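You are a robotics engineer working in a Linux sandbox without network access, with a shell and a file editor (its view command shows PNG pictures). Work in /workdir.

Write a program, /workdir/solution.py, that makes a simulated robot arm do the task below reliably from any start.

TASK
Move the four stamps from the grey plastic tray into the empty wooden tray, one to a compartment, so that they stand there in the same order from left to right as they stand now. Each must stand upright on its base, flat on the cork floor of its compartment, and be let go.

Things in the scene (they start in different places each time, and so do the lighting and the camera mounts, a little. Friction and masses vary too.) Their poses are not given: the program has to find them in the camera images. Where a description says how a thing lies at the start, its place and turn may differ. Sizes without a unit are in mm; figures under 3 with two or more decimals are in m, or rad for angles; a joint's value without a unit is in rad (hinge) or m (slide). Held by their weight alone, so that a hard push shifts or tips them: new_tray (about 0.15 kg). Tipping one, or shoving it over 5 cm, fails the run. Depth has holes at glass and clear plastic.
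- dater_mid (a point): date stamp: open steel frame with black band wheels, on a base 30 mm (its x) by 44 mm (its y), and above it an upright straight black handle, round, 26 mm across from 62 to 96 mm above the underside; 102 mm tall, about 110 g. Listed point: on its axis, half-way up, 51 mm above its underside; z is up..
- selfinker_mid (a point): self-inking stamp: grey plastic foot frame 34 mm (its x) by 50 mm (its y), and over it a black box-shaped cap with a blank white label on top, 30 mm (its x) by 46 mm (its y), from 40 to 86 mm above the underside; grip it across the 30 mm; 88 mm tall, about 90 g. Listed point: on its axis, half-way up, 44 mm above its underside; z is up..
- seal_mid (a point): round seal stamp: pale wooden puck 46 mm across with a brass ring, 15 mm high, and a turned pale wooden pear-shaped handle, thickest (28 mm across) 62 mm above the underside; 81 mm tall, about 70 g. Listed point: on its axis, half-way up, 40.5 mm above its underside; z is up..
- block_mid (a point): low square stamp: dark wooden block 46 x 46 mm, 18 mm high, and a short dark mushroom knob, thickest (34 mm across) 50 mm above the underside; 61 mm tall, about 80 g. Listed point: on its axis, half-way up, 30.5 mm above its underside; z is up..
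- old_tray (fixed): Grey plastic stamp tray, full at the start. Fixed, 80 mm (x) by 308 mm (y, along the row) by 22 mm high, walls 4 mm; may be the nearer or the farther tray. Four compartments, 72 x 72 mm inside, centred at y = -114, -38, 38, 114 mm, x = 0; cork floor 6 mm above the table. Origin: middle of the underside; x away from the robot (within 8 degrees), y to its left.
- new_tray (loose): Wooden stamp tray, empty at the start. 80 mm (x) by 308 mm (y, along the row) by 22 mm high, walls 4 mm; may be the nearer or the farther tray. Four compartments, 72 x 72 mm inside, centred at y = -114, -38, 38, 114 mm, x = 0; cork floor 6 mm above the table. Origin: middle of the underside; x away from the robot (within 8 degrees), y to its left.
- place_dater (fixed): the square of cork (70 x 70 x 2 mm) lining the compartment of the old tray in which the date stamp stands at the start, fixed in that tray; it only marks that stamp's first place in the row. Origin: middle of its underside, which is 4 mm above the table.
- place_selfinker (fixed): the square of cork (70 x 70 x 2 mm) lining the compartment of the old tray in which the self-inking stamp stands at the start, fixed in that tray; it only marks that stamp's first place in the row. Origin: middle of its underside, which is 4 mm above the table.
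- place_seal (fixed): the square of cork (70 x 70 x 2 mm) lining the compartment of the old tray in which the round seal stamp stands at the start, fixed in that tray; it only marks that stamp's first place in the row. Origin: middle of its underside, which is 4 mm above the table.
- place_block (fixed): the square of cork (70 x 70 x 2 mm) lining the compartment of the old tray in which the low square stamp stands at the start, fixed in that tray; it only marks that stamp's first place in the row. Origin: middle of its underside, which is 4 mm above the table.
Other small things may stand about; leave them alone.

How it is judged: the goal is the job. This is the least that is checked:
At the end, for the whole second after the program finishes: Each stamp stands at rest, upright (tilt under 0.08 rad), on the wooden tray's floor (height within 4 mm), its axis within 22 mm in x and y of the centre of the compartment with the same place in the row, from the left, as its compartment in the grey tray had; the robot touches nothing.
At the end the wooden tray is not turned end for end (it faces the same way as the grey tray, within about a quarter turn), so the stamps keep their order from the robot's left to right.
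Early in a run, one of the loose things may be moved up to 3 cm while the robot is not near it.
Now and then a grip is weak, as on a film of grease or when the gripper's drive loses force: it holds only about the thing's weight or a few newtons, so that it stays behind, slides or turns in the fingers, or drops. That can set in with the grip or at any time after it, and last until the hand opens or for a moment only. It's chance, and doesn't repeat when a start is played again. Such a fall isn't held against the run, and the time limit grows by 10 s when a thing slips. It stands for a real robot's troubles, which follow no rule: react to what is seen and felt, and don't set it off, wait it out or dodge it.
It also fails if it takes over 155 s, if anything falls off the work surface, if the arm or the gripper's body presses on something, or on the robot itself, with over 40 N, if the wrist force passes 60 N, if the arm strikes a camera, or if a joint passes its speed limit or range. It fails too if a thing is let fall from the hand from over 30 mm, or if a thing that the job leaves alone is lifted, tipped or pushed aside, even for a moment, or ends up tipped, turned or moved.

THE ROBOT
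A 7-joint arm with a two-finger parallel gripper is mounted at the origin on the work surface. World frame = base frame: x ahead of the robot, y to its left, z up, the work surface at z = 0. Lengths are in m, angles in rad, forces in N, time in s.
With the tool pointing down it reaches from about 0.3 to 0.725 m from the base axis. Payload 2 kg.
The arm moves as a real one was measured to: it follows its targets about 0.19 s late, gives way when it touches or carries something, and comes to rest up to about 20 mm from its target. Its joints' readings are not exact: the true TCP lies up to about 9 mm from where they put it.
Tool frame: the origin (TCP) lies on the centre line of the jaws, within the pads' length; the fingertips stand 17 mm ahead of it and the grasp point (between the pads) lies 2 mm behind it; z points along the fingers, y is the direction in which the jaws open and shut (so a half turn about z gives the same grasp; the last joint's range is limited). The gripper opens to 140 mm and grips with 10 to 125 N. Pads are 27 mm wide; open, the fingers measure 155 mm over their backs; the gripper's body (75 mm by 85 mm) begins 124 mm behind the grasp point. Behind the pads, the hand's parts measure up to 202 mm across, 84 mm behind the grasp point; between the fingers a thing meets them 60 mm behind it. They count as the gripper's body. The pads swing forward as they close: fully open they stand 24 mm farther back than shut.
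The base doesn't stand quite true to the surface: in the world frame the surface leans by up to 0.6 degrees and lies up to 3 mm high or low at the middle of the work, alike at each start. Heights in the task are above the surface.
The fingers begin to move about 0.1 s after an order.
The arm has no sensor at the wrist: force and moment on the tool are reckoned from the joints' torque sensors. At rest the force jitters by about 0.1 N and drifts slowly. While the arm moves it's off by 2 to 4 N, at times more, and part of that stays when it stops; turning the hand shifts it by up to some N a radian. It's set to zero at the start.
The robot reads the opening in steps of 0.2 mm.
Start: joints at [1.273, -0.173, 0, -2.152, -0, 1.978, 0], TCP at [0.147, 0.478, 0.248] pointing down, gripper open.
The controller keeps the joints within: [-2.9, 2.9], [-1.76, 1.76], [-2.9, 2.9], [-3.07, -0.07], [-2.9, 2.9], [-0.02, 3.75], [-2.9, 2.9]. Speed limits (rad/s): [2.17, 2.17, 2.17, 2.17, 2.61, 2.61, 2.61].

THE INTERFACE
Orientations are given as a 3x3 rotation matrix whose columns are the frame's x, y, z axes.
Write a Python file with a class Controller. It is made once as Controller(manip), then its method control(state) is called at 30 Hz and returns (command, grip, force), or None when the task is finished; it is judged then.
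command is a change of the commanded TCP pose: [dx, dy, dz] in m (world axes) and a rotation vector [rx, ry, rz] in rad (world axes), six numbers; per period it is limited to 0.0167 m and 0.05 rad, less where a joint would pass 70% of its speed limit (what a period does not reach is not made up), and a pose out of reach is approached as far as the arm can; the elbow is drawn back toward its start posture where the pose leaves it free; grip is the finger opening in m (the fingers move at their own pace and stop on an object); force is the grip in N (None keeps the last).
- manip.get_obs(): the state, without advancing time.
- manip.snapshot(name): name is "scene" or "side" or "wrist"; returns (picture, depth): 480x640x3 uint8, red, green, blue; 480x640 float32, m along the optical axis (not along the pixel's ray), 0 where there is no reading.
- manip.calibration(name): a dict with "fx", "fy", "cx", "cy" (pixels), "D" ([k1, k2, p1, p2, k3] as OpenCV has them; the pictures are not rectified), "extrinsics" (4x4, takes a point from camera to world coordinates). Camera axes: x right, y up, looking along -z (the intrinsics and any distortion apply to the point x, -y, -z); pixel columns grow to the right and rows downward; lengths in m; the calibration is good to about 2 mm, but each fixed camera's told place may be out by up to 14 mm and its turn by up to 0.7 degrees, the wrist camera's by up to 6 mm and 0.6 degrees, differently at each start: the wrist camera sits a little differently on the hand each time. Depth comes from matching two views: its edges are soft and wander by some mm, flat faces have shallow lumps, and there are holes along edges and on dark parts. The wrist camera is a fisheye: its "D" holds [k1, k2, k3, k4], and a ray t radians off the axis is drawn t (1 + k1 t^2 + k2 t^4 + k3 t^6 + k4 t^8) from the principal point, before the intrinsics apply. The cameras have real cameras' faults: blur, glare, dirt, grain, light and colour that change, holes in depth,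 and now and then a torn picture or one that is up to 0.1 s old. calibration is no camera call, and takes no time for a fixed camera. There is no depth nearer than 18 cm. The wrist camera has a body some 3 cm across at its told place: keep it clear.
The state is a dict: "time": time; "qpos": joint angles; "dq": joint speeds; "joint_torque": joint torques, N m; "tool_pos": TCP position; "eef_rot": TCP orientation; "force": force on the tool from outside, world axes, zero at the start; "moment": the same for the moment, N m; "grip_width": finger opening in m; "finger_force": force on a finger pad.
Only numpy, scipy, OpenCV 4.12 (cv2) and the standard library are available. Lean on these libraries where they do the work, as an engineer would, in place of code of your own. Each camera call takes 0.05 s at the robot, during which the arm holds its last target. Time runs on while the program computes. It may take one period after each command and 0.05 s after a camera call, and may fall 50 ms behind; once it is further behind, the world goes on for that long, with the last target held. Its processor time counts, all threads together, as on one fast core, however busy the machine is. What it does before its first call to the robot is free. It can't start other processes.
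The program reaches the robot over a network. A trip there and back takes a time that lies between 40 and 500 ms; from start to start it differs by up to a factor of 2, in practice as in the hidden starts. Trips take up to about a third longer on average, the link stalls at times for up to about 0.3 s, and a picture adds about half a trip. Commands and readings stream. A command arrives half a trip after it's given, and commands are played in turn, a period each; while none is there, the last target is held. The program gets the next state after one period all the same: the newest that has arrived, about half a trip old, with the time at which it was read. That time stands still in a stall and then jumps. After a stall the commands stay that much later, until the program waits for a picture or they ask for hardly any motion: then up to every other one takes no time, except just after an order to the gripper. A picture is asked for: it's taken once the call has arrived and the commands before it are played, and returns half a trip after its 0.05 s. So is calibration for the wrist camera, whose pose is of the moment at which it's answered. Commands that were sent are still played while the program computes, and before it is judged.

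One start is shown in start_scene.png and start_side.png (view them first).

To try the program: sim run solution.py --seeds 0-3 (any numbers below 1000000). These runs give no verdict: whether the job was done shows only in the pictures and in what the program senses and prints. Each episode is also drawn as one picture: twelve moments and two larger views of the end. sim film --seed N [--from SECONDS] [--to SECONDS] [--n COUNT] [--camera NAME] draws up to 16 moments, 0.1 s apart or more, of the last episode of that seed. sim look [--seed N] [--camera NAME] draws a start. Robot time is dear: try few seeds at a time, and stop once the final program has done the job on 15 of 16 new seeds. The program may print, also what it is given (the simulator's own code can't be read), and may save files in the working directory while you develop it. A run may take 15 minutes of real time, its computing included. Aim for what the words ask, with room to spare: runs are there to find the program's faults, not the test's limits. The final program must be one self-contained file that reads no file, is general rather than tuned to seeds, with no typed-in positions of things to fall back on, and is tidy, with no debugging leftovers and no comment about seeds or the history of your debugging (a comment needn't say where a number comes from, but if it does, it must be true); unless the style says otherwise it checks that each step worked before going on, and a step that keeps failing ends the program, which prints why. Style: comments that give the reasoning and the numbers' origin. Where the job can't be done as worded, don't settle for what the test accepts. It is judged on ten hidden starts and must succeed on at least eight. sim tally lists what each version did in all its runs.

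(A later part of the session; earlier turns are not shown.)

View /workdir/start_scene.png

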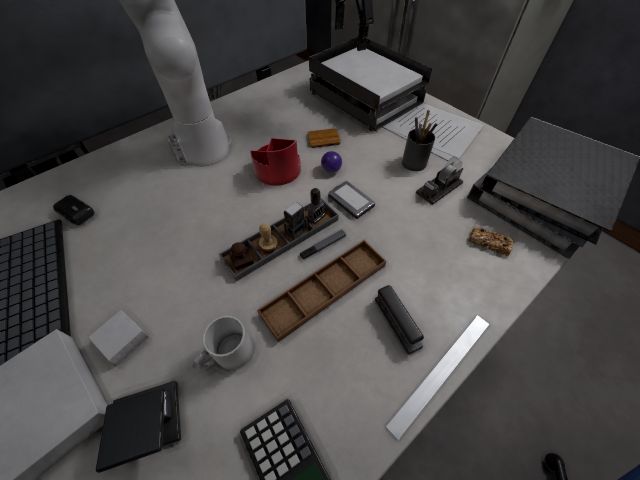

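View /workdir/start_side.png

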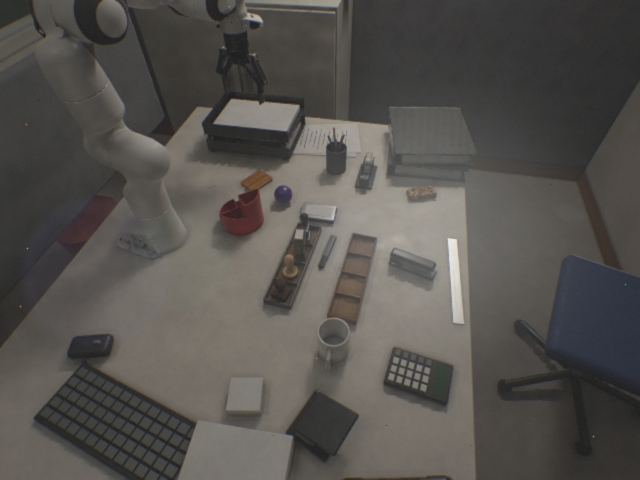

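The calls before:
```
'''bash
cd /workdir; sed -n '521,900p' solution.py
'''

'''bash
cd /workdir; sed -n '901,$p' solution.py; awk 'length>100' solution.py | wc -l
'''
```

```text
        local = self.in_camera(points)
        rows, columns = self.lens.pixels(local)
        # The nearest reading around each pixel, since edges wander by some mm.
        nearest = np.min([self.depth[np.clip(rows + i, 0, 479), np.clip(columns + j, 0, 639)]
                          for i, j in product((-2, 0, 2), repeat=2)], axis=0)
        return np.mean(nearest > -local[:, 2] + 8 * MM)


def mount_error(points, opening):
    """How far the pads are seen from where they are, from points in the tool frame.

    The camera looks along the pads' narrow sides: these give x, their outer edges give y, and
    their ends give z. The soft edge eats into the ends: the points' 97th percentile lies 8 mm
    ahead of the TCP at the ready opening, as found by touching a tray's floor. Returns None if
    the pads do not show well.
    """
    points = points[(abs(points[:, 0] + PAD_HALF_WIDTH) < 0.012) & (abs(points[:, 2]) < 0.035)
                    & (abs(abs(points[:, 1]) - opening / 2) < 0.02)]
    if len(points) < 80:
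        return None
    face = np.median(points[:, 0])
    sides = points[abs(points[:, 0] - face) < 1.2 * MM]
    if len(sides) < 50:
        return None
    end = np.percentile(sides[:, 2], 97)
    tips = sides[sides[:, 2] > end - 0.02, 1]
    error = np.array([face + PAD_HALF_WIDTH, np.percentile(tips, (3, 97)).mean(), end - 8 * MM])
    if min((tips > 0).sum(), (tips < 0).sum()) < 15 or abs(error).max() > 0.012:
        return None
    return error


# ---------------------------------------------------------------------------------- the arm

class Kinematics:
    """Predicts the joints' path, to rule out moves that the arm cannot make.

    The links are a Franka Panda's (published a, d, alpha), which fit this arm's readings.
    """
    LINKS = [(0, 0.333, 0), (0, 0, -1), (0, 0.316, 1), (0.0825, 0, 1), (-0.0825, 0.384, -1),
             (0, 0, 1), (0.088, 0, 1)]  # alpha in quarter turns
    LOW = np.array([-2.9, -1.76, -2.9, -3.07, -2.9, -0.02, -2.9]) + 0.1
    HIGH = np.array([2.9, 1.76, 2.9, -0.45, 2.9, 3.75, 2.9]) - 0.1  # the elbow is straight at -0.47

    def __init__(self, joints, tool):
        self.links = [pose(rotvec=(alpha * np.pi / 2, 0, 0)) @ pose((a, 0, d))
                      for a, d, alpha in self.LINKS]
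        self.posture = np.array(joints)
        self.tool = np.linalg.inv(self.frames(joints)[-1]) @ tool

    def frames(self, joints):
        frames, frame = [], np.eye(4)
        for link, c, s in zip(self.links, np.cos(joints), np.sin(joints)):
            frame = frame @ link @ np.array([[c, -s, 0, 0], [s, c, 0, 0], [0, 0, 1, 0], [0, 0, 0, 1]])
            frames.append(frame)
        return np.array(frames)

    @staticmethod
    def jacobian(frames, point):
        axes = frames[:, :3, 2]
        return np.c_[np.cross(axes, point - frames[:, :3, 3]), axes].T

    def follow(self, joints, poses):
        """The joints at each of the close-set poses, or None if they run into a limit."""
        path = []
        for goal in poses:
            for _ in range(2):
                frames = self.frames(joints)
                tool = frames[-1] @ self.tool
                jacobian = self.jacobian(frames, tool[:3, 3])
                inverse = np.linalg.solve(jacobian @ jacobian.T + 1e-4 * np.eye(6), jacobian).T
                error = offset(goal, tool)
                # As the arm's controller does, draw the elbow back to the start posture.
                pull = 0.05 * (self.posture - joints)
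                joints = joints + pull + inverse @ (error - jacobian @ pull)
            if (np.linalg.norm(error) > 0.03 or (joints < self.LOW).any()
                    or (joints > self.HIGH).any()):
                return None
            path.append(joints)
        return np.array(path)


class Arm:
    """Motions in world coordinates, written as generators that yield one command a period.

    The arm is soft, and its joints' friction leaves it up to 9 mm short, to one side or the other
    as they last turned. Feedback is slow to cross such a dead band, so the expected error is added
    to the command beforehand. The model is a spring at each joint and one at the flange. Its
    joint springs are assumed; the other figures are fitted to logged moves (the friction of joints
    1 and 3, which turn about nearly the same axis, only roughly).
    """
    JOINT_SPRINGS = np.diag([40, 30, 50, 25, 35, 25, 10.0])     # N m/rad
    FLANGE_SPRINGS = np.diag([445, 445, 445, 17, 17, 17.0])     # N/m, N m/rad
    FLANGE = 0.107                                              # ahead of the last joint's frame
    FRICTION = np.array([0.85, 1.0, 0.65, 0.95, 0.8, 0.75, 0.57])  # N m
    HAND_SAG, STAMP_WEIGHT = 2.5, 0.7                           # N
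    LAG = 12  # periods from a command to its reading: the arm's 0.19 s, and the network

    def __init__(self, state):
        self.state = state
        self.goal = self.aim = self.sent = self.tool
        self.trim = np.zeros(6)      # feedback, for what the model misses
        self.sliding = np.zeros(7)   # from -1 to 1: the way in which each joint last turned
        self.opening = state["grip_width"]
        self.held_width = None
        self.kinematics = Kinematics(state["qpos"], self.tool)

    @property
    def tool(self):
        matrix = pose(self.state["tool_pos"])
        matrix[:3, :3] = self.state["eef_rot"]
        return matrix

    @property
    def speed(self):
        """The TCP's speed; the elbow alone keeps drifting for seconds after a move."""
        frames = self.kinematics.frames(self.state["qpos"])
        jacobian = self.kinematics.jacobian(frames, self.state["tool_pos"])
        return np.linalg.norm(jacobian[:3] @ self.state["dq"])

    def lead(self, step):
        """How far the command must lead the aim, which has just moved by step."""
        frames = self.kinematics.frames(self.state["qpos"])
        at_tool = self.kinematics.jacobian(frames, self.state["tool_pos"])
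        at_flange = self.kinematics.jacobian(frames, out_of(frames[-1], np.array([0, 0, self.FLANGE])))
        drift = self.state["dq"] * PERIOD
        turns = drift + np.linalg.pinv(at_tool, 0.01) @ (step - at_tool @ drift)
        # Friction is taken to reverse over 2 mrad, but in no less than 5 periods, or the jump
        # would run into the limit on the joints' speed.
        self.sliding = np.clip(self.sliding + np.clip(turns / 0.001, -0.4, 0.4), -1, 1)
        weight = self.HAND_SAG + self.STAMP_WEIGHT * bool(self.held_width)
        stiffness = self.JOINT_SPRINGS + at_flange.T @ self.FLANGE_SPRINGS @ at_flange
        return at_tool @ np.linalg.solve(stiffness, self.FRICTION * self.sliding + weight * at_tool[2])

    def tick(self):
        """Send one period's command, and check that what is held is still there."""
        aim = displaced(self.goal, self.trim)
        command = offset(displaced(aim, self.lead(offset(aim, self.aim))), self.sent)
        command /= max(1, np.linalg.norm(command[:3]) / 0.016, np.linalg.norm(command[3:]) / 0.048)
        self.aim, self.sent = aim, displaced(self.sent, command)
        yield command, self.opening, GRIP_FORCE
        if self.held_width and self.state["grip_width"] < self.held_width / 2:
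            self.held_width = None
            raise Dropped("it slipped out of the fingers")

    def move(self, end, speed=0.35, acceleration=1.2):
        """Move in a straight line on a smoothstep, whose peak speed is 1.5 times its mean."""
        start = self.goal
        change = offset(end, start)
        length, angle = np.linalg.norm(change[:3]), np.linalg.norm(change[3:])
        seconds = max(1.5 * length / speed, np.sqrt(6 * length / acceleration), 1.5 * angle / 1.2)
        path = self.kinematics.follow(self.state["qpos"], between(start, end, 0.05))
        if path is not None and len(path) > 2:
            # The controller loses motion above 70% of the joints' 2.17 rad/s; stay below that.
            seconds = max(seconds, 1.5 * abs(np.diff(path[1:], axis=0)).max() * len(path) / 1.3)
        count = max(1, round(seconds / PERIOD))
        for share in np.arange(1, count + 1) / count:
            self.goal = displaced(start, change * share ** 2 * (3 - 2 * share))
            self.trim *= np.exp(-length / count / 0.1)  # a trim holds only near where it was found
            yield from self.tick()

    def rest(self):
        """Wait until the last command has taken effect and the TCP is slower than 8 mm/s."""
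        for period in range(round(2.5 / PERIOD)):
            if period >= self.LAG and self.speed < 0.008:
                return
            yield from self.tick()

    def settle(self, tolerance):
        """Come to rest within tolerance of the goal, trimming the aim if need be."""
        for _ in range(3):
            yield from self.rest()
            miss = offset(self.goal, self.tool)
            if np.linalg.norm(miss[:3] * (1, 1, 0.4)) < tolerance:
                return
            if np.linalg.norm(miss[:3]) > 0.03:
                break
            for _ in range(5):
                self.trim += 0.8 * miss / 5
                yield from self.tick()
        yield from self.rest()
        if np.linalg.norm(offset(self.goal, self.tool)[:3]) > tolerance + 3 * MM:
            raise StepFailed("the arm does not reach its goal")

    def lower_to_touch(self, expected):
        """Go straight down until something holds the arm up; expected is the z for that.

        The force reading is off by some N in motion, so a small rise only counts when the arm
        has also stopped. The arm yields 1 mm to about 0.6 N, so the overrun is harmless. In a
        weak grip the stamp slides up the pads unfelt, so going 22 mm past also ends the move.
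        """
        unloaded = self.state["force"][2]
        readings, read_at = deque(maxlen=6), None
        while self.goal[2, 3] > expected - 0.022:
            if self.state["time"] != read_at:  # in a stall the old reading is repeated
                read_at = self.state["time"]
                readings.append(self.tool[2, 3])
                stopped = (len(readings) == 6 and np.ptp(readings) < 0.5 * MM
                           and readings[-1] - self.goal[2, 3] > 8 * MM)
                load = self.state["force"][2] - unloaded
                if load > 9 or (load > 2.5 and stopped):
                    break
            speed = np.clip(4 * (self.goal[2, 3] - expected), 0.018, 0.04)
            self.goal = raised(self.goal, -speed * PERIOD)
            yield from self.tick()
        # Take back the overrun; the joints have not turned, so neither has their friction. The
        # reading may be stale, so unless it showed a contact, stay below the expected height.
        level = self.tool[2, 3] if self.goal[2, 3] > expected - 0.022 else min(self.tool[2, 3], expected)
        self.goal = raised(self.goal, max(level - 3 * MM - self.goal[2, 3], 0))
        self.aim = displaced(self.goal, self.trim)
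        yield from self.rest()

    def set_fingers(self, opening):
        """Move the fingers at 80 mm/s, a third of their own pace, so that they do not knock."""
        for self.opening in np.linspace(self.opening, opening,
                                        2 + int(abs(opening - self.opening) / 0.08 / PERIOD)):
            yield from self.tick()

    def grip(self, width):
        """Close on a handle of that width; the soft pads read up to 3.5 mm less."""
        ready = self.opening
        yield from self.set_fingers(width - 4 * MM)
        self.opening = 0.0
        for period in range(round(1.5 / PERIOD)):
            yield from self.tick()
            if period > 8 and self.state["finger_force"] > GRIP_FORCE / 2:
                break
        found, force = self.state["grip_width"], self.state["finger_force"]
        if abs(found - width) > 7 * MM or force < WEAK_FORCE:
            yield from self.release(ready)
            raise StepFailed(f"the grip was {found / MM:.0f} mm wide and had {force:.0f} N")
        self.held_width = found

    def release(self, opening):
        self.held_width = None
        self.opening = min(self.state["grip_width"], opening)
        yield from self.set_fingers(opening)
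        for _ in range(round(1.5 / PERIOD)):
            if self.state["grip_width"] > opening - 8 * MM:
                return
            yield from self.tick()
        raise StepFailed("the fingers do not open")


# ---------------------------------------------------------------------------------- the job

class Controller:
    # In my trials right fits scored 0.69 to 0.95, and a wrong stamp or attitude 0.61 at most.
    SURE_FIT, GOOD_FIT = 0.7, 0.6

    def __init__(self, manip):
        self.manip = manip
        self.stamps = make_stamps()
        self.arm = None
        self.lens = None       # of the wrist camera
        self.mount = None      # the wrist camera's pose in the tool frame
        self.table = np.zeros(3)
        self.old_tray = self.new_tray = None
        self.clutter = None    # height map of everything but trays and stamps
        self.strays = np.zeros(MAP_SHAPE, np.float32)  # the same, of things that moved later
        self.rough_clutter = None  # the fixed camera's points of it, in the grey tray's frame
        self.bare = None       # map of where the table was seen to be bare
        self.job = self.run()

    def control(self, state):
        self.arm = self.arm or Arm(state)
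        self.arm.state = state
        return next(self.job, None)

    def say(self, text):
        print(f"{self.arm.state['time']:5.1f} s  {text}")

    def run(self):
        try:
            yield from self.retry(self.find_trays)
            yield from self.retry(self.survey)
            # Begin at the end toward which the wooden tray is offset: the slanting carry then
            # passes over emptied compartments, and arrives over compartments not yet filled.
            waiting = sorted(self.stamps, key=lambda stamp: stamp.slot,
                             reverse=bool(self.new_tray[1, 3] < self.old_tray[1, 3]))
            while waiting:
                for stamp in waiting:
                    yield from self.bring_home(stamp)
                waiting = yield from self.retry(self.inspect)
            self.say("done: all four stamps stand in the wooden tray")
        except StepFailed as failure:
            self.say(f"giving up: {failure}")

    def retry(self, step):
        for tries_left in (2, 1, 0):
            try:
                return (yield from step())
            except StepFailed as failure:
                if not tries_left:
                    raise
                self.say(f"{failure}; trying again")

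    # ------------------------------------------------------------------------------ moving

    def in_world(self, frame):
        return raised(frame, self.table @ (*frame[:2, 3], 1))

    def on_table(self, frame):
        return raised(frame, -self.table @ (*frame[:2, 3], 1))

    def move(self, tool, **limits):
        yield from self.arm.move(self.in_world(tool), **limits)

    def obstacles(self, without=None):
        """Height map of the clutter, the trays and the stamps, but for one."""
        points = [out_of(tray, TRAY_RIM) for tray in (self.old_tray, self.new_tray)]
        points += [out_of(stamp.pose, stamp.surface) for stamp in self.stamps
                   if stamp is not without and stamp.pose is not None]
        return np.max([self.clutter, self.strays, height_map(np.vstack(points), 3 * MM)], axis=0)

    @staticmethod
    def crossing(start, end, body, heights, gap):
        """Raise start and end until the body, in the tool frame, passes gap over everything."""
        end = raised(end, start[2, 3] - end[2, 3])
        lift = gap - min(clearance(out_of(tool, body), heights) for tool in between(start, end))
        return raised(start, lift), raised(end, lift)

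    def travel(self, end):
        """Take the empty hand up if need be, and over to end or to a safe height above it."""
        start = self.on_table(self.arm.goal)
        safe = self.crossing(start, end, hand_points(self.arm.opening), self.obstacles(), 0.015)[0]
        if start[2, 3] < safe[2, 3]:
            yield from self.move(safe)
        yield from self.move(raised(end, max(0, safe[2, 3] - end[2, 3])))

    # ------------------------------------------------------------------------------ seeing

    def wrist_picture(self):
        """(depth, tool pose) with the arm at rest, as a picture may be 0.1 s old."""
        for _ in range(3):
            yield from self.arm.rest()
            _, depth = self.manip.snapshot("wrist")
            self.arm.state = self.manip.get_obs()
            if self.arm.speed < 0.012:
                return depth, self.arm.tool
        raise StepFailed("the arm does not hold still for a picture")

    def make_view(self, depth, tool):
        view = View(self.lens, depth, tool @ self.mount, tool, self.arm.state["grip_width"])
        self.table = view.plane
        return view

    def track_trays(self, view):
        """Measure the trays anew; one that hardly shows keeps its last pose."""
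        if tilt(view.tool) < np.radians(150):
            # In a slanting view the false points behind a wall can pass for the wall itself, so
            # such a view may only nudge a tray.
            self.old_tray, self.new_tray = (refine_tray(view.points, tray, turn=False)
                                            for tray in (self.old_tray, self.new_tray))
            return
        old, new = (track_tray(view.points, tray) for tray in (self.old_tray, self.new_tray))
        self.old_tray = self.old_tray if old is None else old
        self.new_tray = self.new_tray if new is None else new

    def look(self):
        view = self.make_view(*(yield from self.wrist_picture()))
        self.track_trays(view)
        return view

    def go_to_see(self, point, height, ahead=0.07):
        """Bring the camera over a point. It sits 83 mm to the right of the jaws, which hide what
        is under them, so the hand stops to the left of the point."""
        place = np.array([point[0], point[1] + ahead])
        place *= np.clip(np.linalg.norm(place), 0.36, 0.71) / np.linalg.norm(place)
        yield from self.travel(pose((*place, height)) @ HAND_DOWN)

    def loose_points(self, points, without=None):
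        """The points that neither table, trays, clutter nor the stamps (but for one) explain."""
        points = points[points[:, 2] > 5 * MM]
        points = points[points[:, 2] > self.clutter[map_cells(points)] + 5 * MM]
        for tray in (self.old_tray, self.new_tray):
            points = points[tray_distance(into(tray, points)) > 4 * MM]
        for stamp in self.stamps:
            if stamp is not without and stamp.pose is not None:
                points = points[stamp.distance(into(stamp.pose, points))[0] > 6 * MM]
```

```text
        return points

    def find_trays(self):
        """Find both trays roughly, and the clutter around them, with a fixed camera."""
        # The wrist camera's told pose is of the moment, so ask for it while the arm stands still.
        if self.lens is None:
            calibration = self.manip.calibration("wrist")
            self.mount = np.linalg.inv(self.arm.tool) @ calibration["extrinsics"]
            self.lens = Lens(calibration)
        yield from self.arm.tick()
        for name in ("scene", "side"):
            calibration = self.manip.calibration(name)
            view = View(Lens(calibration), self.manip.snapshot(name)[1],
                        np.array(calibration["extrinsics"]), self.arm.tool, self.arm.opening)
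            reach = np.linalg.norm(MAP_POINTS, axis=2)
            allowed = (reach > 0.3) & (reach < 0.75) & (MAP_POINTS[..., 0] > 0.25)
            first, _ = search_tray(view.points, allowed)
            allowed &= (abs(MAP_POINTS - first[:2, 3]) > 1.9 * TRAY_HALF).any(2)
            second, score = search_tray(view.points, allowed)
            if score > 0.25:
                break
        else:
            raise StepFailed("the fixed cameras do not show two trays")
        # The grey tray is the one with things standing in it.
        tall = view.points[view.points[:, 2] > 2 * RIM]
        self.new_tray, self.old_tray = sorted(
            (refine_tray(view.points, tray) for tray in (first, second)),
            key=lambda tray: over_tray(tray, tall).sum())
        self.rough_clutter = into(self.old_tray, self.beside_trays(view.sure_points))
        self.clutter = height_map(view.sure_points, CLUTTER_MARGIN)

    def beside_trays(self, points):
        points = points[points[:, 2] > 5 * MM]
        return points[~over_tray(self.old_tray, points, 0.01) & ~over_tray(self.new_tray, points, 0.01)]

    def survey(self):
        """Calibrate the wrist camera, map the clutter, and tell which stamp stands where."""
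        self.arm.opening = READY_OPENING
        yield from self.go_to_see(0.7 * self.old_tray[:3, 3] + 0.3 * self.new_tray[:3, 3],
                                  SURVEY_HEIGHT, ahead=0.11)
        depth, tool = yield from self.wrist_picture()
        error = mount_error(out_of(self.mount, self.lens.cloud(depth)), READY_OPENING)
        if error is None:
            # The told mount is out by 8 mm at most, for which the open jaws still have room.
            self.say("the pads do not show well, so the wrist camera's told place is used")
        else:
            self.mount = pose(-error) @ self.mount
        view = self.make_view(depth, tool)
        # The grey tray is fixed, so where it is now seen gives the fixed camera's error, which
        # the wooden tray and the clutter share.
        old_tray = track_tray(view.points, self.old_tray)
        if old_tray is None:
            raise StepFailed("the wrist camera does not see the grey tray")
        self.old_tray, self.new_tray = old_tray, old_tray @ np.linalg.inv(self.old_tray) @ self.new_tray
        self.track_trays(view)
        self.clutter = height_map(np.vstack([out_of(self.old_tray, self.rough_clutter),
                                             self.beside_trays(view.sure_points)]), CLUTTER_MARGIN)
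        # Glass leaves a hole in the depth, so only what was seen to be table counts as bare.
        table = view.points[abs(view.points[:, 2]) < 2 * MM]
        self.bare = height_map(table * (1, 1, 0) + (0, 0, 1), 6 * MM) > 0

        points = self.loose_points(view.points)
        fits = [[stamp.fit_standing(view, points, slot_pose(self.old_tray, slot))
                 for slot in range(4)] for stamp in self.stamps]
        scores = np.array([[score for _, score in row] for row in fits])
        kinds, slots = linear_sum_assignment(scores, maximize=True)
        if scores[kinds, slots].min() < 0.8 * self.GOOD_FIT:
            raise StepFailed("the four stamps are not recognised in the grey tray")
        for stamp, row, slot in zip(self.stamps, fits, slots):
            stamp.slot, stamp.pose = slot, row[slot][0]
        self.say("from the left: " + ", ".join(self.stamps[k].name for k in np.argsort(slots)))

    def recognise(self, stamp, view):
        """Update the stamp's pose from a view; False if the view does not show it."""
        points = self.loose_points(view.points, without=stamp)
        tray, slot = min(product((self.old_tray, self.new_tray), range(4)), key=lambda place:
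                         np.linalg.norm(slot_pose(*place)[:2, 3] - stamp.pose[:2, 3]))
        found, score = stamp.fit_standing(view, points, slot_pose(tray, slot))
        near = points[np.linalg.norm(points[:, :2] - stamp.pose[:2, 3], axis=1) < 0.2]
        if score < self.SURE_FIT or tilt(found) > 0.06:
            # It is leaning, lying or elsewhere, and perhaps not the only thing that has moved.
            for cluster in islice(clusters(near, 0.7 * stamp.height), 3):
                other, other_score = stamp.fit_anyhow(view, cluster)
                if other_score > score:
                    found, score = other, other_score
                if score > self.SURE_FIT:
                    break
            if score > self.GOOD_FIT and tilt(found) < LEANING:
                upright = pose(found[:3, 3], (0, 0, yaw(found)))
                found = stamp.fit_standing(view, points, upright)[0]
        if found is None or score < self.GOOD_FIT:
            return False
        stamp.pose = found
        return True

    def note_strays(self, view):
        """Map what has moved since the survey, so that the hand keeps clear of that as well."""
        points = self.loose_points(view.sure_points)
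        neighbours = cKDTree(points).query_ball_point(points, 6 * MM, return_length=True)
        self.strays = height_map(points[neighbours >= 12], CLUTTER_MARGIN)  # specks are noise

    def find(self, stamp):
        """Look for the stamp where it should be, then around there, until it is seen from above."""
        centre = out_of(stamp.pose, stamp.grip_point)
        for shift in ((0, 0), (0, 0.06), (0.07, -0.04), (-0.07, -0.04), (0, 0.16)):
            target = centre[:2] + shift
            for _ in range(2):
                yield from self.go_to_see(target, LOOK_HEIGHT)
                view = yield from self.retry(self.look)
                if not self.recognise(stamp, view):
                    break
                seen = out_of(stamp.pose, stamp.grip_point)[:2]
                if np.linalg.norm(seen - target) < 0.08:
                    self.note_strays(view)
                    return
                target = seen
        raise StepFailed(f"the {stamp.name} cannot be found")

    def is_home(self, stamp):
        """Flat on the floor and within 12 mm of the middle: about half of what the task allows."""
        local = np.linalg.inv(slot_pose(self.new_tray, stamp.slot)) @ stamp.pose
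        return abs(local[:2, 3]).max() < 0.012 and abs(local[2, 3]) < 0.004 and tilt(local) < 0.08

    def inspect(self):
        """Look over the whole wooden tray; returns the stamps that are not as they should be."""
        yield from self.go_to_see(self.new_tray[:3, 3], SURVEY_HEIGHT, ahead=0.11)
        view = yield from self.look()
        wrong = []
        for stamp in self.stamps:
            if not (self.recognise(stamp, view) and self.is_home(stamp)):
                yield from self.find(stamp)  # a close look decides
                if not self.is_home(stamp):
                    wrong.append(stamp)
        return wrong

    # ------------------------------------------------------------------------------ planning

    @staticmethod
    def grips(hold, lying_at, heights, pitches):
        """Yield the grips for which there is room, plainest first.

        The pitch is the angle between the hand and the stamp's axis. A standing stamp is taken
        along its axis. A lying one needs a quarter turn, which is shared out: the hand leans one
        way to take it and the other way to stand it up.
        """
        options = []
        for turn, pitch, side in product(range(0, 360, 15 if hold.round else 90),
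                                         np.radians(pitches), (1, -1)):
            tool = (lying_at @ pose(hold.point, (0, 0, np.radians(turn))) @ HAND_DOWN
                    @ pose(rotvec=(0, side * pitch, 0)))
            lean, slope = np.pi - tilt(tool), abs(tool[2, 1])
            if lean > np.radians(65) or slope > 0.45 or (pitch == 0 and side < 0):
                continue
            width = hold.widths[turn // 90 % 2]
            twist = np.linalg.norm(offset(tool, HAND_DOWN)[3:])
            cost = (lean ** 2 + (pitch - min(np.radians(pitches))) ** 2 + 4 * slope ** 2
                    + 0.05 * twist + 0.03 * (turn % 90 > 0) + 20 * (width - hold.widths[0]))
            options.append((cost, tool, width))
        for _, tool, width in sorted(options, key=lambda option: option[0]):
            # Where it is tight, open less, and take the handle up to 9 mm nearer the base and
            # 11 mm off the middle of the 27 mm pads.
            for room, lower in product((0.026, 0.016), (0, 0.009)):
                shifted = pose(-lower * lying_at[:3, 2]) @ tool
                lift = 3 * MM - clearance(out_of(shifted, hand_points(width + room)), heights)
                if lift < 0.011:
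                    yield Grip(raised(shifted, max(lift, 0)), width, width + room)
                    break

    def reachable(self, joints, waypoints, heights):
        """The joints at the end of the straight moves, or None if the arm cannot make them."""
        poses = [self.in_world(tool) for start, end in zip(waypoints, waypoints[1:])
                 for tool in between(start, end, 0.05, 0.2)]
        path = self.arm.kinematics.follow(joints, poses)
        if path is None:
            return None
        # The wrist's housing, some 7 cm in radius, must clear the things and the robot's base.
        wrist = self.arm.kinematics.frames(path[-1])[4, :3, 3]
        housing = wrist + np.array(list(product((-0.06, 0, 0.06), (-0.06, 0, 0.06), (-0.08,))))
        if np.linalg.norm(wrist[:2]) < 0.22 or clearance(housing, heights) < 0:
            return None
        return path[-1]

    def first_route(self, stamp, start, joints, held, opening, heights, places):
        """The first of the places to which the stamp, at held in the tool frame, can be taken from
        the tool pose start, and from which the hand can come back; None if there is none."""
        hand = hand_points(opening)
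        body = np.vstack([hand, out_of(held, stamp.surface[:300])])
        for place in places:
            tool = self.target(place) @ np.linalg.inv(held)
            # On the bare table the pads may touch down a little before a lying stamp does.
            points = out_of(tool, hand)
            ground = heights[map_cells(points)]
            if (points[:, 2] < np.where(ground < SPECKS, -0.012, ground)).any() or self.beyond_reach(tool):
                continue
            up, over = self.crossing(start, tool, body, heights, CARRY_GAP)
            there = self.reachable(joints, [start, up, over, tool], heights)
            back = [tool, over, pose(over[:3, 3]) @ HAND_DOWN]
            if there is not None and self.reachable(there, back, heights) is not None:
                return place
        return None

    @staticmethod
    def beyond_reach(tool):
        """A quick test before the costly one: the arm's last joint, 0.334 m behind the TCP, is
        never more than 0.81 m from the shoulder, which is 0.333 m up."""
        return np.linalg.norm(out_of(tool, np.array([0, 0, -0.334])) - (0, 0, 0.333)) > 0.81

    def target(self, place):
        """A place's pose as now known; the trays are measured anew in each picture."""
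        return place.pose if place.tray is None else getattr(self, place.tray) @ place.pose

    def standing_places(self, stamp, held, heights, tray):
        """Ways to stand the stamp in its own compartment, or in any free one of the grey tray."""
        # Square to the tray leaves the most room, except for the seal, which is round.
        turns = np.radians(np.arange(0, 360, 30 if stamp.body.round else 90))
        places = [Place(tray, slot_pose(np.eye(4), slot) @ pose(rotvec=(0, 0, turn)))
                  for slot in ([stamp.slot] if tray == "new_tray" else range(4)) for turn in turns]
        places = [place for place in places
                  if clearance(out_of(self.target(place), stamp.surface), heights) > 0]
        return sorted(places, key=lambda place: np.linalg.norm(
            offset(self.target(place) @ np.linalg.inv(held), HAND_DOWN)[3:]))

    def lying_places(self, stamp, heights):
        """Yield bare spots on which to lay the stamp so that a leaning hand can take it next."""
        free = ndimage.distance_transform_edt(self.bare & (heights < SPECKS)) * MAP_CELL
        spots = MAP_POINTS[::8, ::8][free[::8, ::8] > 0.04]
        spots = spots[(np.linalg.norm(spots, axis=1) > 0.4) & (np.linalg.norm(spots, axis=1) < 0.7)]
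        # A stamp that hangs head down is laid about level, as it would come to rest.
        axis = np.cross(stamp.pose[:3, 2], (0, 0, 1)) / max(np.sin(tilt(stamp.pose)), 0.1)
        hanging = pose(rotvec=axis * max(tilt(stamp.pose) - 1.7, 0)) @ stamp.pose
        middle = out_of(hanging, np.array([0, 0, stamp.height / 2]))
        pointing = np.arctan2(hanging[1, 2], hanging[0, 2])
        options = []
        for spot, away in product(spots, np.radians((0, 45, -45, 90, -90))):
            # Its top is turned toward the robot or to one side, since the hand must lean that way.
            turn = np.arctan2(-spot[1], -spot[0]) + away - pointing
            options.append((np.linalg.norm(spot - middle[:2]) + 0.05 * abs(away), spot, turn))
        for _, spot, turn in sorted(options, key=lambda option: option[0])[:100]:
            laid = pose((*spot, 0), (0, 0, turn)) @ pose(-middle) @ hanging
            laid = raised(laid, -out_of(laid, stamp.surface)[:, 2].min())
            if (free[map_cells(out_of(laid, stamp.surface))].min() > 0.012
                    and self.plan_standing(stamp, laid, heights, (50, 62, 72), tries=2)):
                yield Place(None, laid)

    def reachable_grips(self, hold, lying_at, heights, pitches):
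        """Yield (grip, the joints at it) for the grips to which the arm can come down."""
        here = self.on_table(self.arm.goal)
        for grip in self.grips(hold, lying_at, heights, pitches):
            if not self.beyond_reach(grip.tool):
                above = raised(grip.tool, here[2, 3] - grip.tool[2, 3])
                joints = self.reachable(self.arm.state["qpos"], [here, above, grip.tool], heights)
                if joints is not None:
                    yield grip, joints

    def plan_standing(self, stamp, lying_at, heights, pitches, tries):
        """(grip, place) to stand the stamp up: in its own compartment or, if the leaning hand has
        no room or reach there, in the grey tray for now. None if there is no way."""
        grips = tee(islice(self.reachable_grips(stamp.handle, lying_at, heights, pitches), tries))
        for tray, candidates in zip(("new_tray", "old_tray"), grips):
            for grip, joints in candidates:
                held = np.linalg.inv(grip.tool) @ lying_at
                place = self.first_route(stamp, grip.tool, joints, held, grip.opening, heights,
                                         self.standing_places(stamp, held, heights, tray))
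                if place:
                    return grip, place
        return None

    def plan(self, stamp, heights):
        """(grip, place): stand the stamp up if possible, or else move it out into the open."""
        plan = self.plan_standing(stamp, stamp.pose, heights, (0, 20, 35, 50, 62, 72), tries=10)
        if plan:
            return plan
        # With the hand about upright; by the body if the handle is sunk between walls.
        pitches = np.degrees(tilt(stamp.pose)) + np.array([0, 15])
        for hold in (stamp.handle, stamp.body):
            for grip, joints in islice(self.reachable_grips(hold, stamp.pose, heights, pitches), 2):
                place = self.first_route(stamp, grip.tool, joints, np.linalg.inv(grip.tool) @ stamp.pose,
                                         grip.opening, heights, self.lying_places(stamp, heights))
                if place:
                    return grip, place
        raise StepFailed("there is no way to grip it and stand it up")

    # ------------------------------------------------------------------------------ handling

    def bring_home(self, stamp):
        while True:
            yield from self.find(stamp)
            if self.is_home(stamp):
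                miss = into(slot_pose(self.new_tray, stamp.slot), stamp.pose[:3, 3]) / MM
                self.say(f"{stamp.name}: in place, {miss[0]:.0f}, {miss[1]:.0f} mm off the middle")
                return
            stamp.attempts += 1
            if stamp.attempts > ATTEMPTS:
                raise StepFailed(f"the {stamp.name} is not in place after {ATTEMPTS} attempts")
            try:
                yield from self.transfer(stamp)
            except (StepFailed, Dropped) as failure:
                if self.arm.held_width:  # letting go here would drop it
                    raise StepFailed(f"{stamp.name}: {failure}") from None
                self.say(f"{stamp.name}: {failure}")
            yield from self.withdraw(stamp)

    def transfer(self, stamp):
        heights = self.obstacles(without=stamp)
        grip, place = self.plan(stamp, heights)
        self.arm.opening = grip.opening
        yield from self.travel(raised(grip.tool, self.on_table(self.arm.goal)[2, 3] - grip.tool[2, 3]))
        yield from self.move(grip.tool, speed=0.15)
        yield from self.arm.settle(2.5 * MM)
        yield from self.arm.grip(grip.width)
        held = np.linalg.inv(self.on_table(self.arm.tool)) @ stamp.pose
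        held[1, 3] -= out_of(held, stamp.grip_point)[1]  # the jaws have centred it
        try:
            yield from self.carry(stamp, held, place, grip.opening, heights)
        except Dropped:
            # Look for it under the place where the hand was when the fingers were felt to shut.
            stamp.pose = pose((*(self.arm.tool @ held)[:2, 3], FLOOR))
            raise

    def carry(self, stamp, held, planned, opening, heights):
        """Lift the gripped stamp, take it to its place, and set it down there."""
        tool = self.on_table(self.arm.goal)
        gap = clearance(out_of(tool @ held, stamp.surface), np.maximum(heights, RIM))
        yield from self.move(raised(tool, CARRY_GAP - gap), speed=0.12)
        held, slide, _ = yield from self.check_hold(stamp, held)

        # It is safer to put a standing stamp back for a fresh grip than to carry it in a failing one.
        put_back = []
        if (slide > 7 * MM or self.arm.state["finger_force"] < WEAK_FORCE) and tilt(stamp.pose) < 0.06:
            self.say(f"{stamp.name}: the grip is failing, so it is put back")
            put_back = [Place(None, stamp.pose)]

        for attempt in range(4):
            # It may hang otherwise than planned, so the route is chosen for how it hangs now.
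            # After two failures it goes back to the grey tray, to start afresh from there.
            here = self.on_table(self.arm.goal)
            places = self.standing_places(stamp, held, heights, "old_tray")
            if attempt < 2:
                places = (put_back + self.standing_places(stamp, held, heights, "new_tray")
                          + [planned] + places)
            place = self.first_route(stamp, here, self.arm.state["qpos"], held, opening, heights, places)
            if place is None:
                below = raised(here @ held, -clearance(out_of(here @ held, stamp.surface), heights))
                yield from self.set_down(stamp, below, held, opening)
                raise StepFailed("it cannot be carried as it hangs, so it was put down")

            hover = raised(self.target(place), RIM - FLOOR + CARRY_GAP) @ np.linalg.inv(held)
            body = np.vstack([hand_points(self.arm.held_width), out_of(held, stamp.surface[:300])])
            up, over = self.crossing(here, hover, body, heights, CARRY_GAP)
            if up[2, 3] > here[2, 3] + 5 * MM:
                yield from self.move(up)
            yield from self.move(over, speed=0.2, acceleration=0.6)
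            yield from self.move(hover, speed=0.15)
            held, _, swing = yield from self.check_hold(stamp, held)
            if swing > LEANING:
                self.say(f"{stamp.name}: it has turned in the fingers")
            elif (yield from self.set_down(stamp, self.target(place), held, opening,
                                           insist=place.tray is not None)):
                return
            else:
                self.say(f"{stamp.name}: it touched before it was down")
        raise StepFailed("it will not go down into a compartment")

    def check_hold(self, stamp, held):
        """See the stamp in the hand: its pose in the tool frame, and how far it slid and swung."""
        view = yield from self.retry(self.look)
        yield from self.arm.tick()  # notices if it has just dropped
        expected = view.tool @ held
        found, score = stamp.fit_held(view, self.loose_points(view.points, without=stamp), expected)
        if score < self.SURE_FIT:
            return held, 0.0, 0.0  # the touch and the look afterwards will tell
        swing = tilt(np.linalg.inv(expected) @ found)
        slide = np.linalg.norm(found[:3, 3] - expected[:3, 3])
        if swing < 0.1:
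            # Seen from above, the base's place is surer than a slight tilt.
            found[:3, :3] = expected[:3, :3]
        return np.linalg.inv(view.tool) @ found, slide, swing

    def set_down(self, stamp, target, held, opening, insist=False):
        """Lower the stamp by feel onto the pose target, and let go.

        With insist, it is kept and False is returned if it touches well above the floor, as it
        would on a wall, 16 mm up.
        """
        tool = target @ np.linalg.inv(held)
        # Line up just over the walls; from there on the joints keep their direction, so friction
        # does not pull the hand aside again.
        yield from self.move(raised(tool, RIM - FLOOR + 6 * MM), speed=0.1)
        yield from self.arm.settle(2.5 * MM)
        expected = self.in_world(tool)[2, 3]
        yield from self.arm.lower_to_touch(expected)
        if insist and self.arm.tool[2, 3] > expected + 8 * MM:
            return False
        stamp.pose = self.on_table(self.arm.tool) @ held
        yield from self.arm.release(opening)
        return True

    def withdraw(self, stamp):
        """Take the empty hand straight up, clear of the stamp however that has come to rest."""
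        here = self.on_table(self.arm.goal)
        yield from self.move(raised(here, max(LOOK_HEIGHT - here[2, 3], 0)), speed=0.2)
        self.arm.opening = READY_OPENING
13
```

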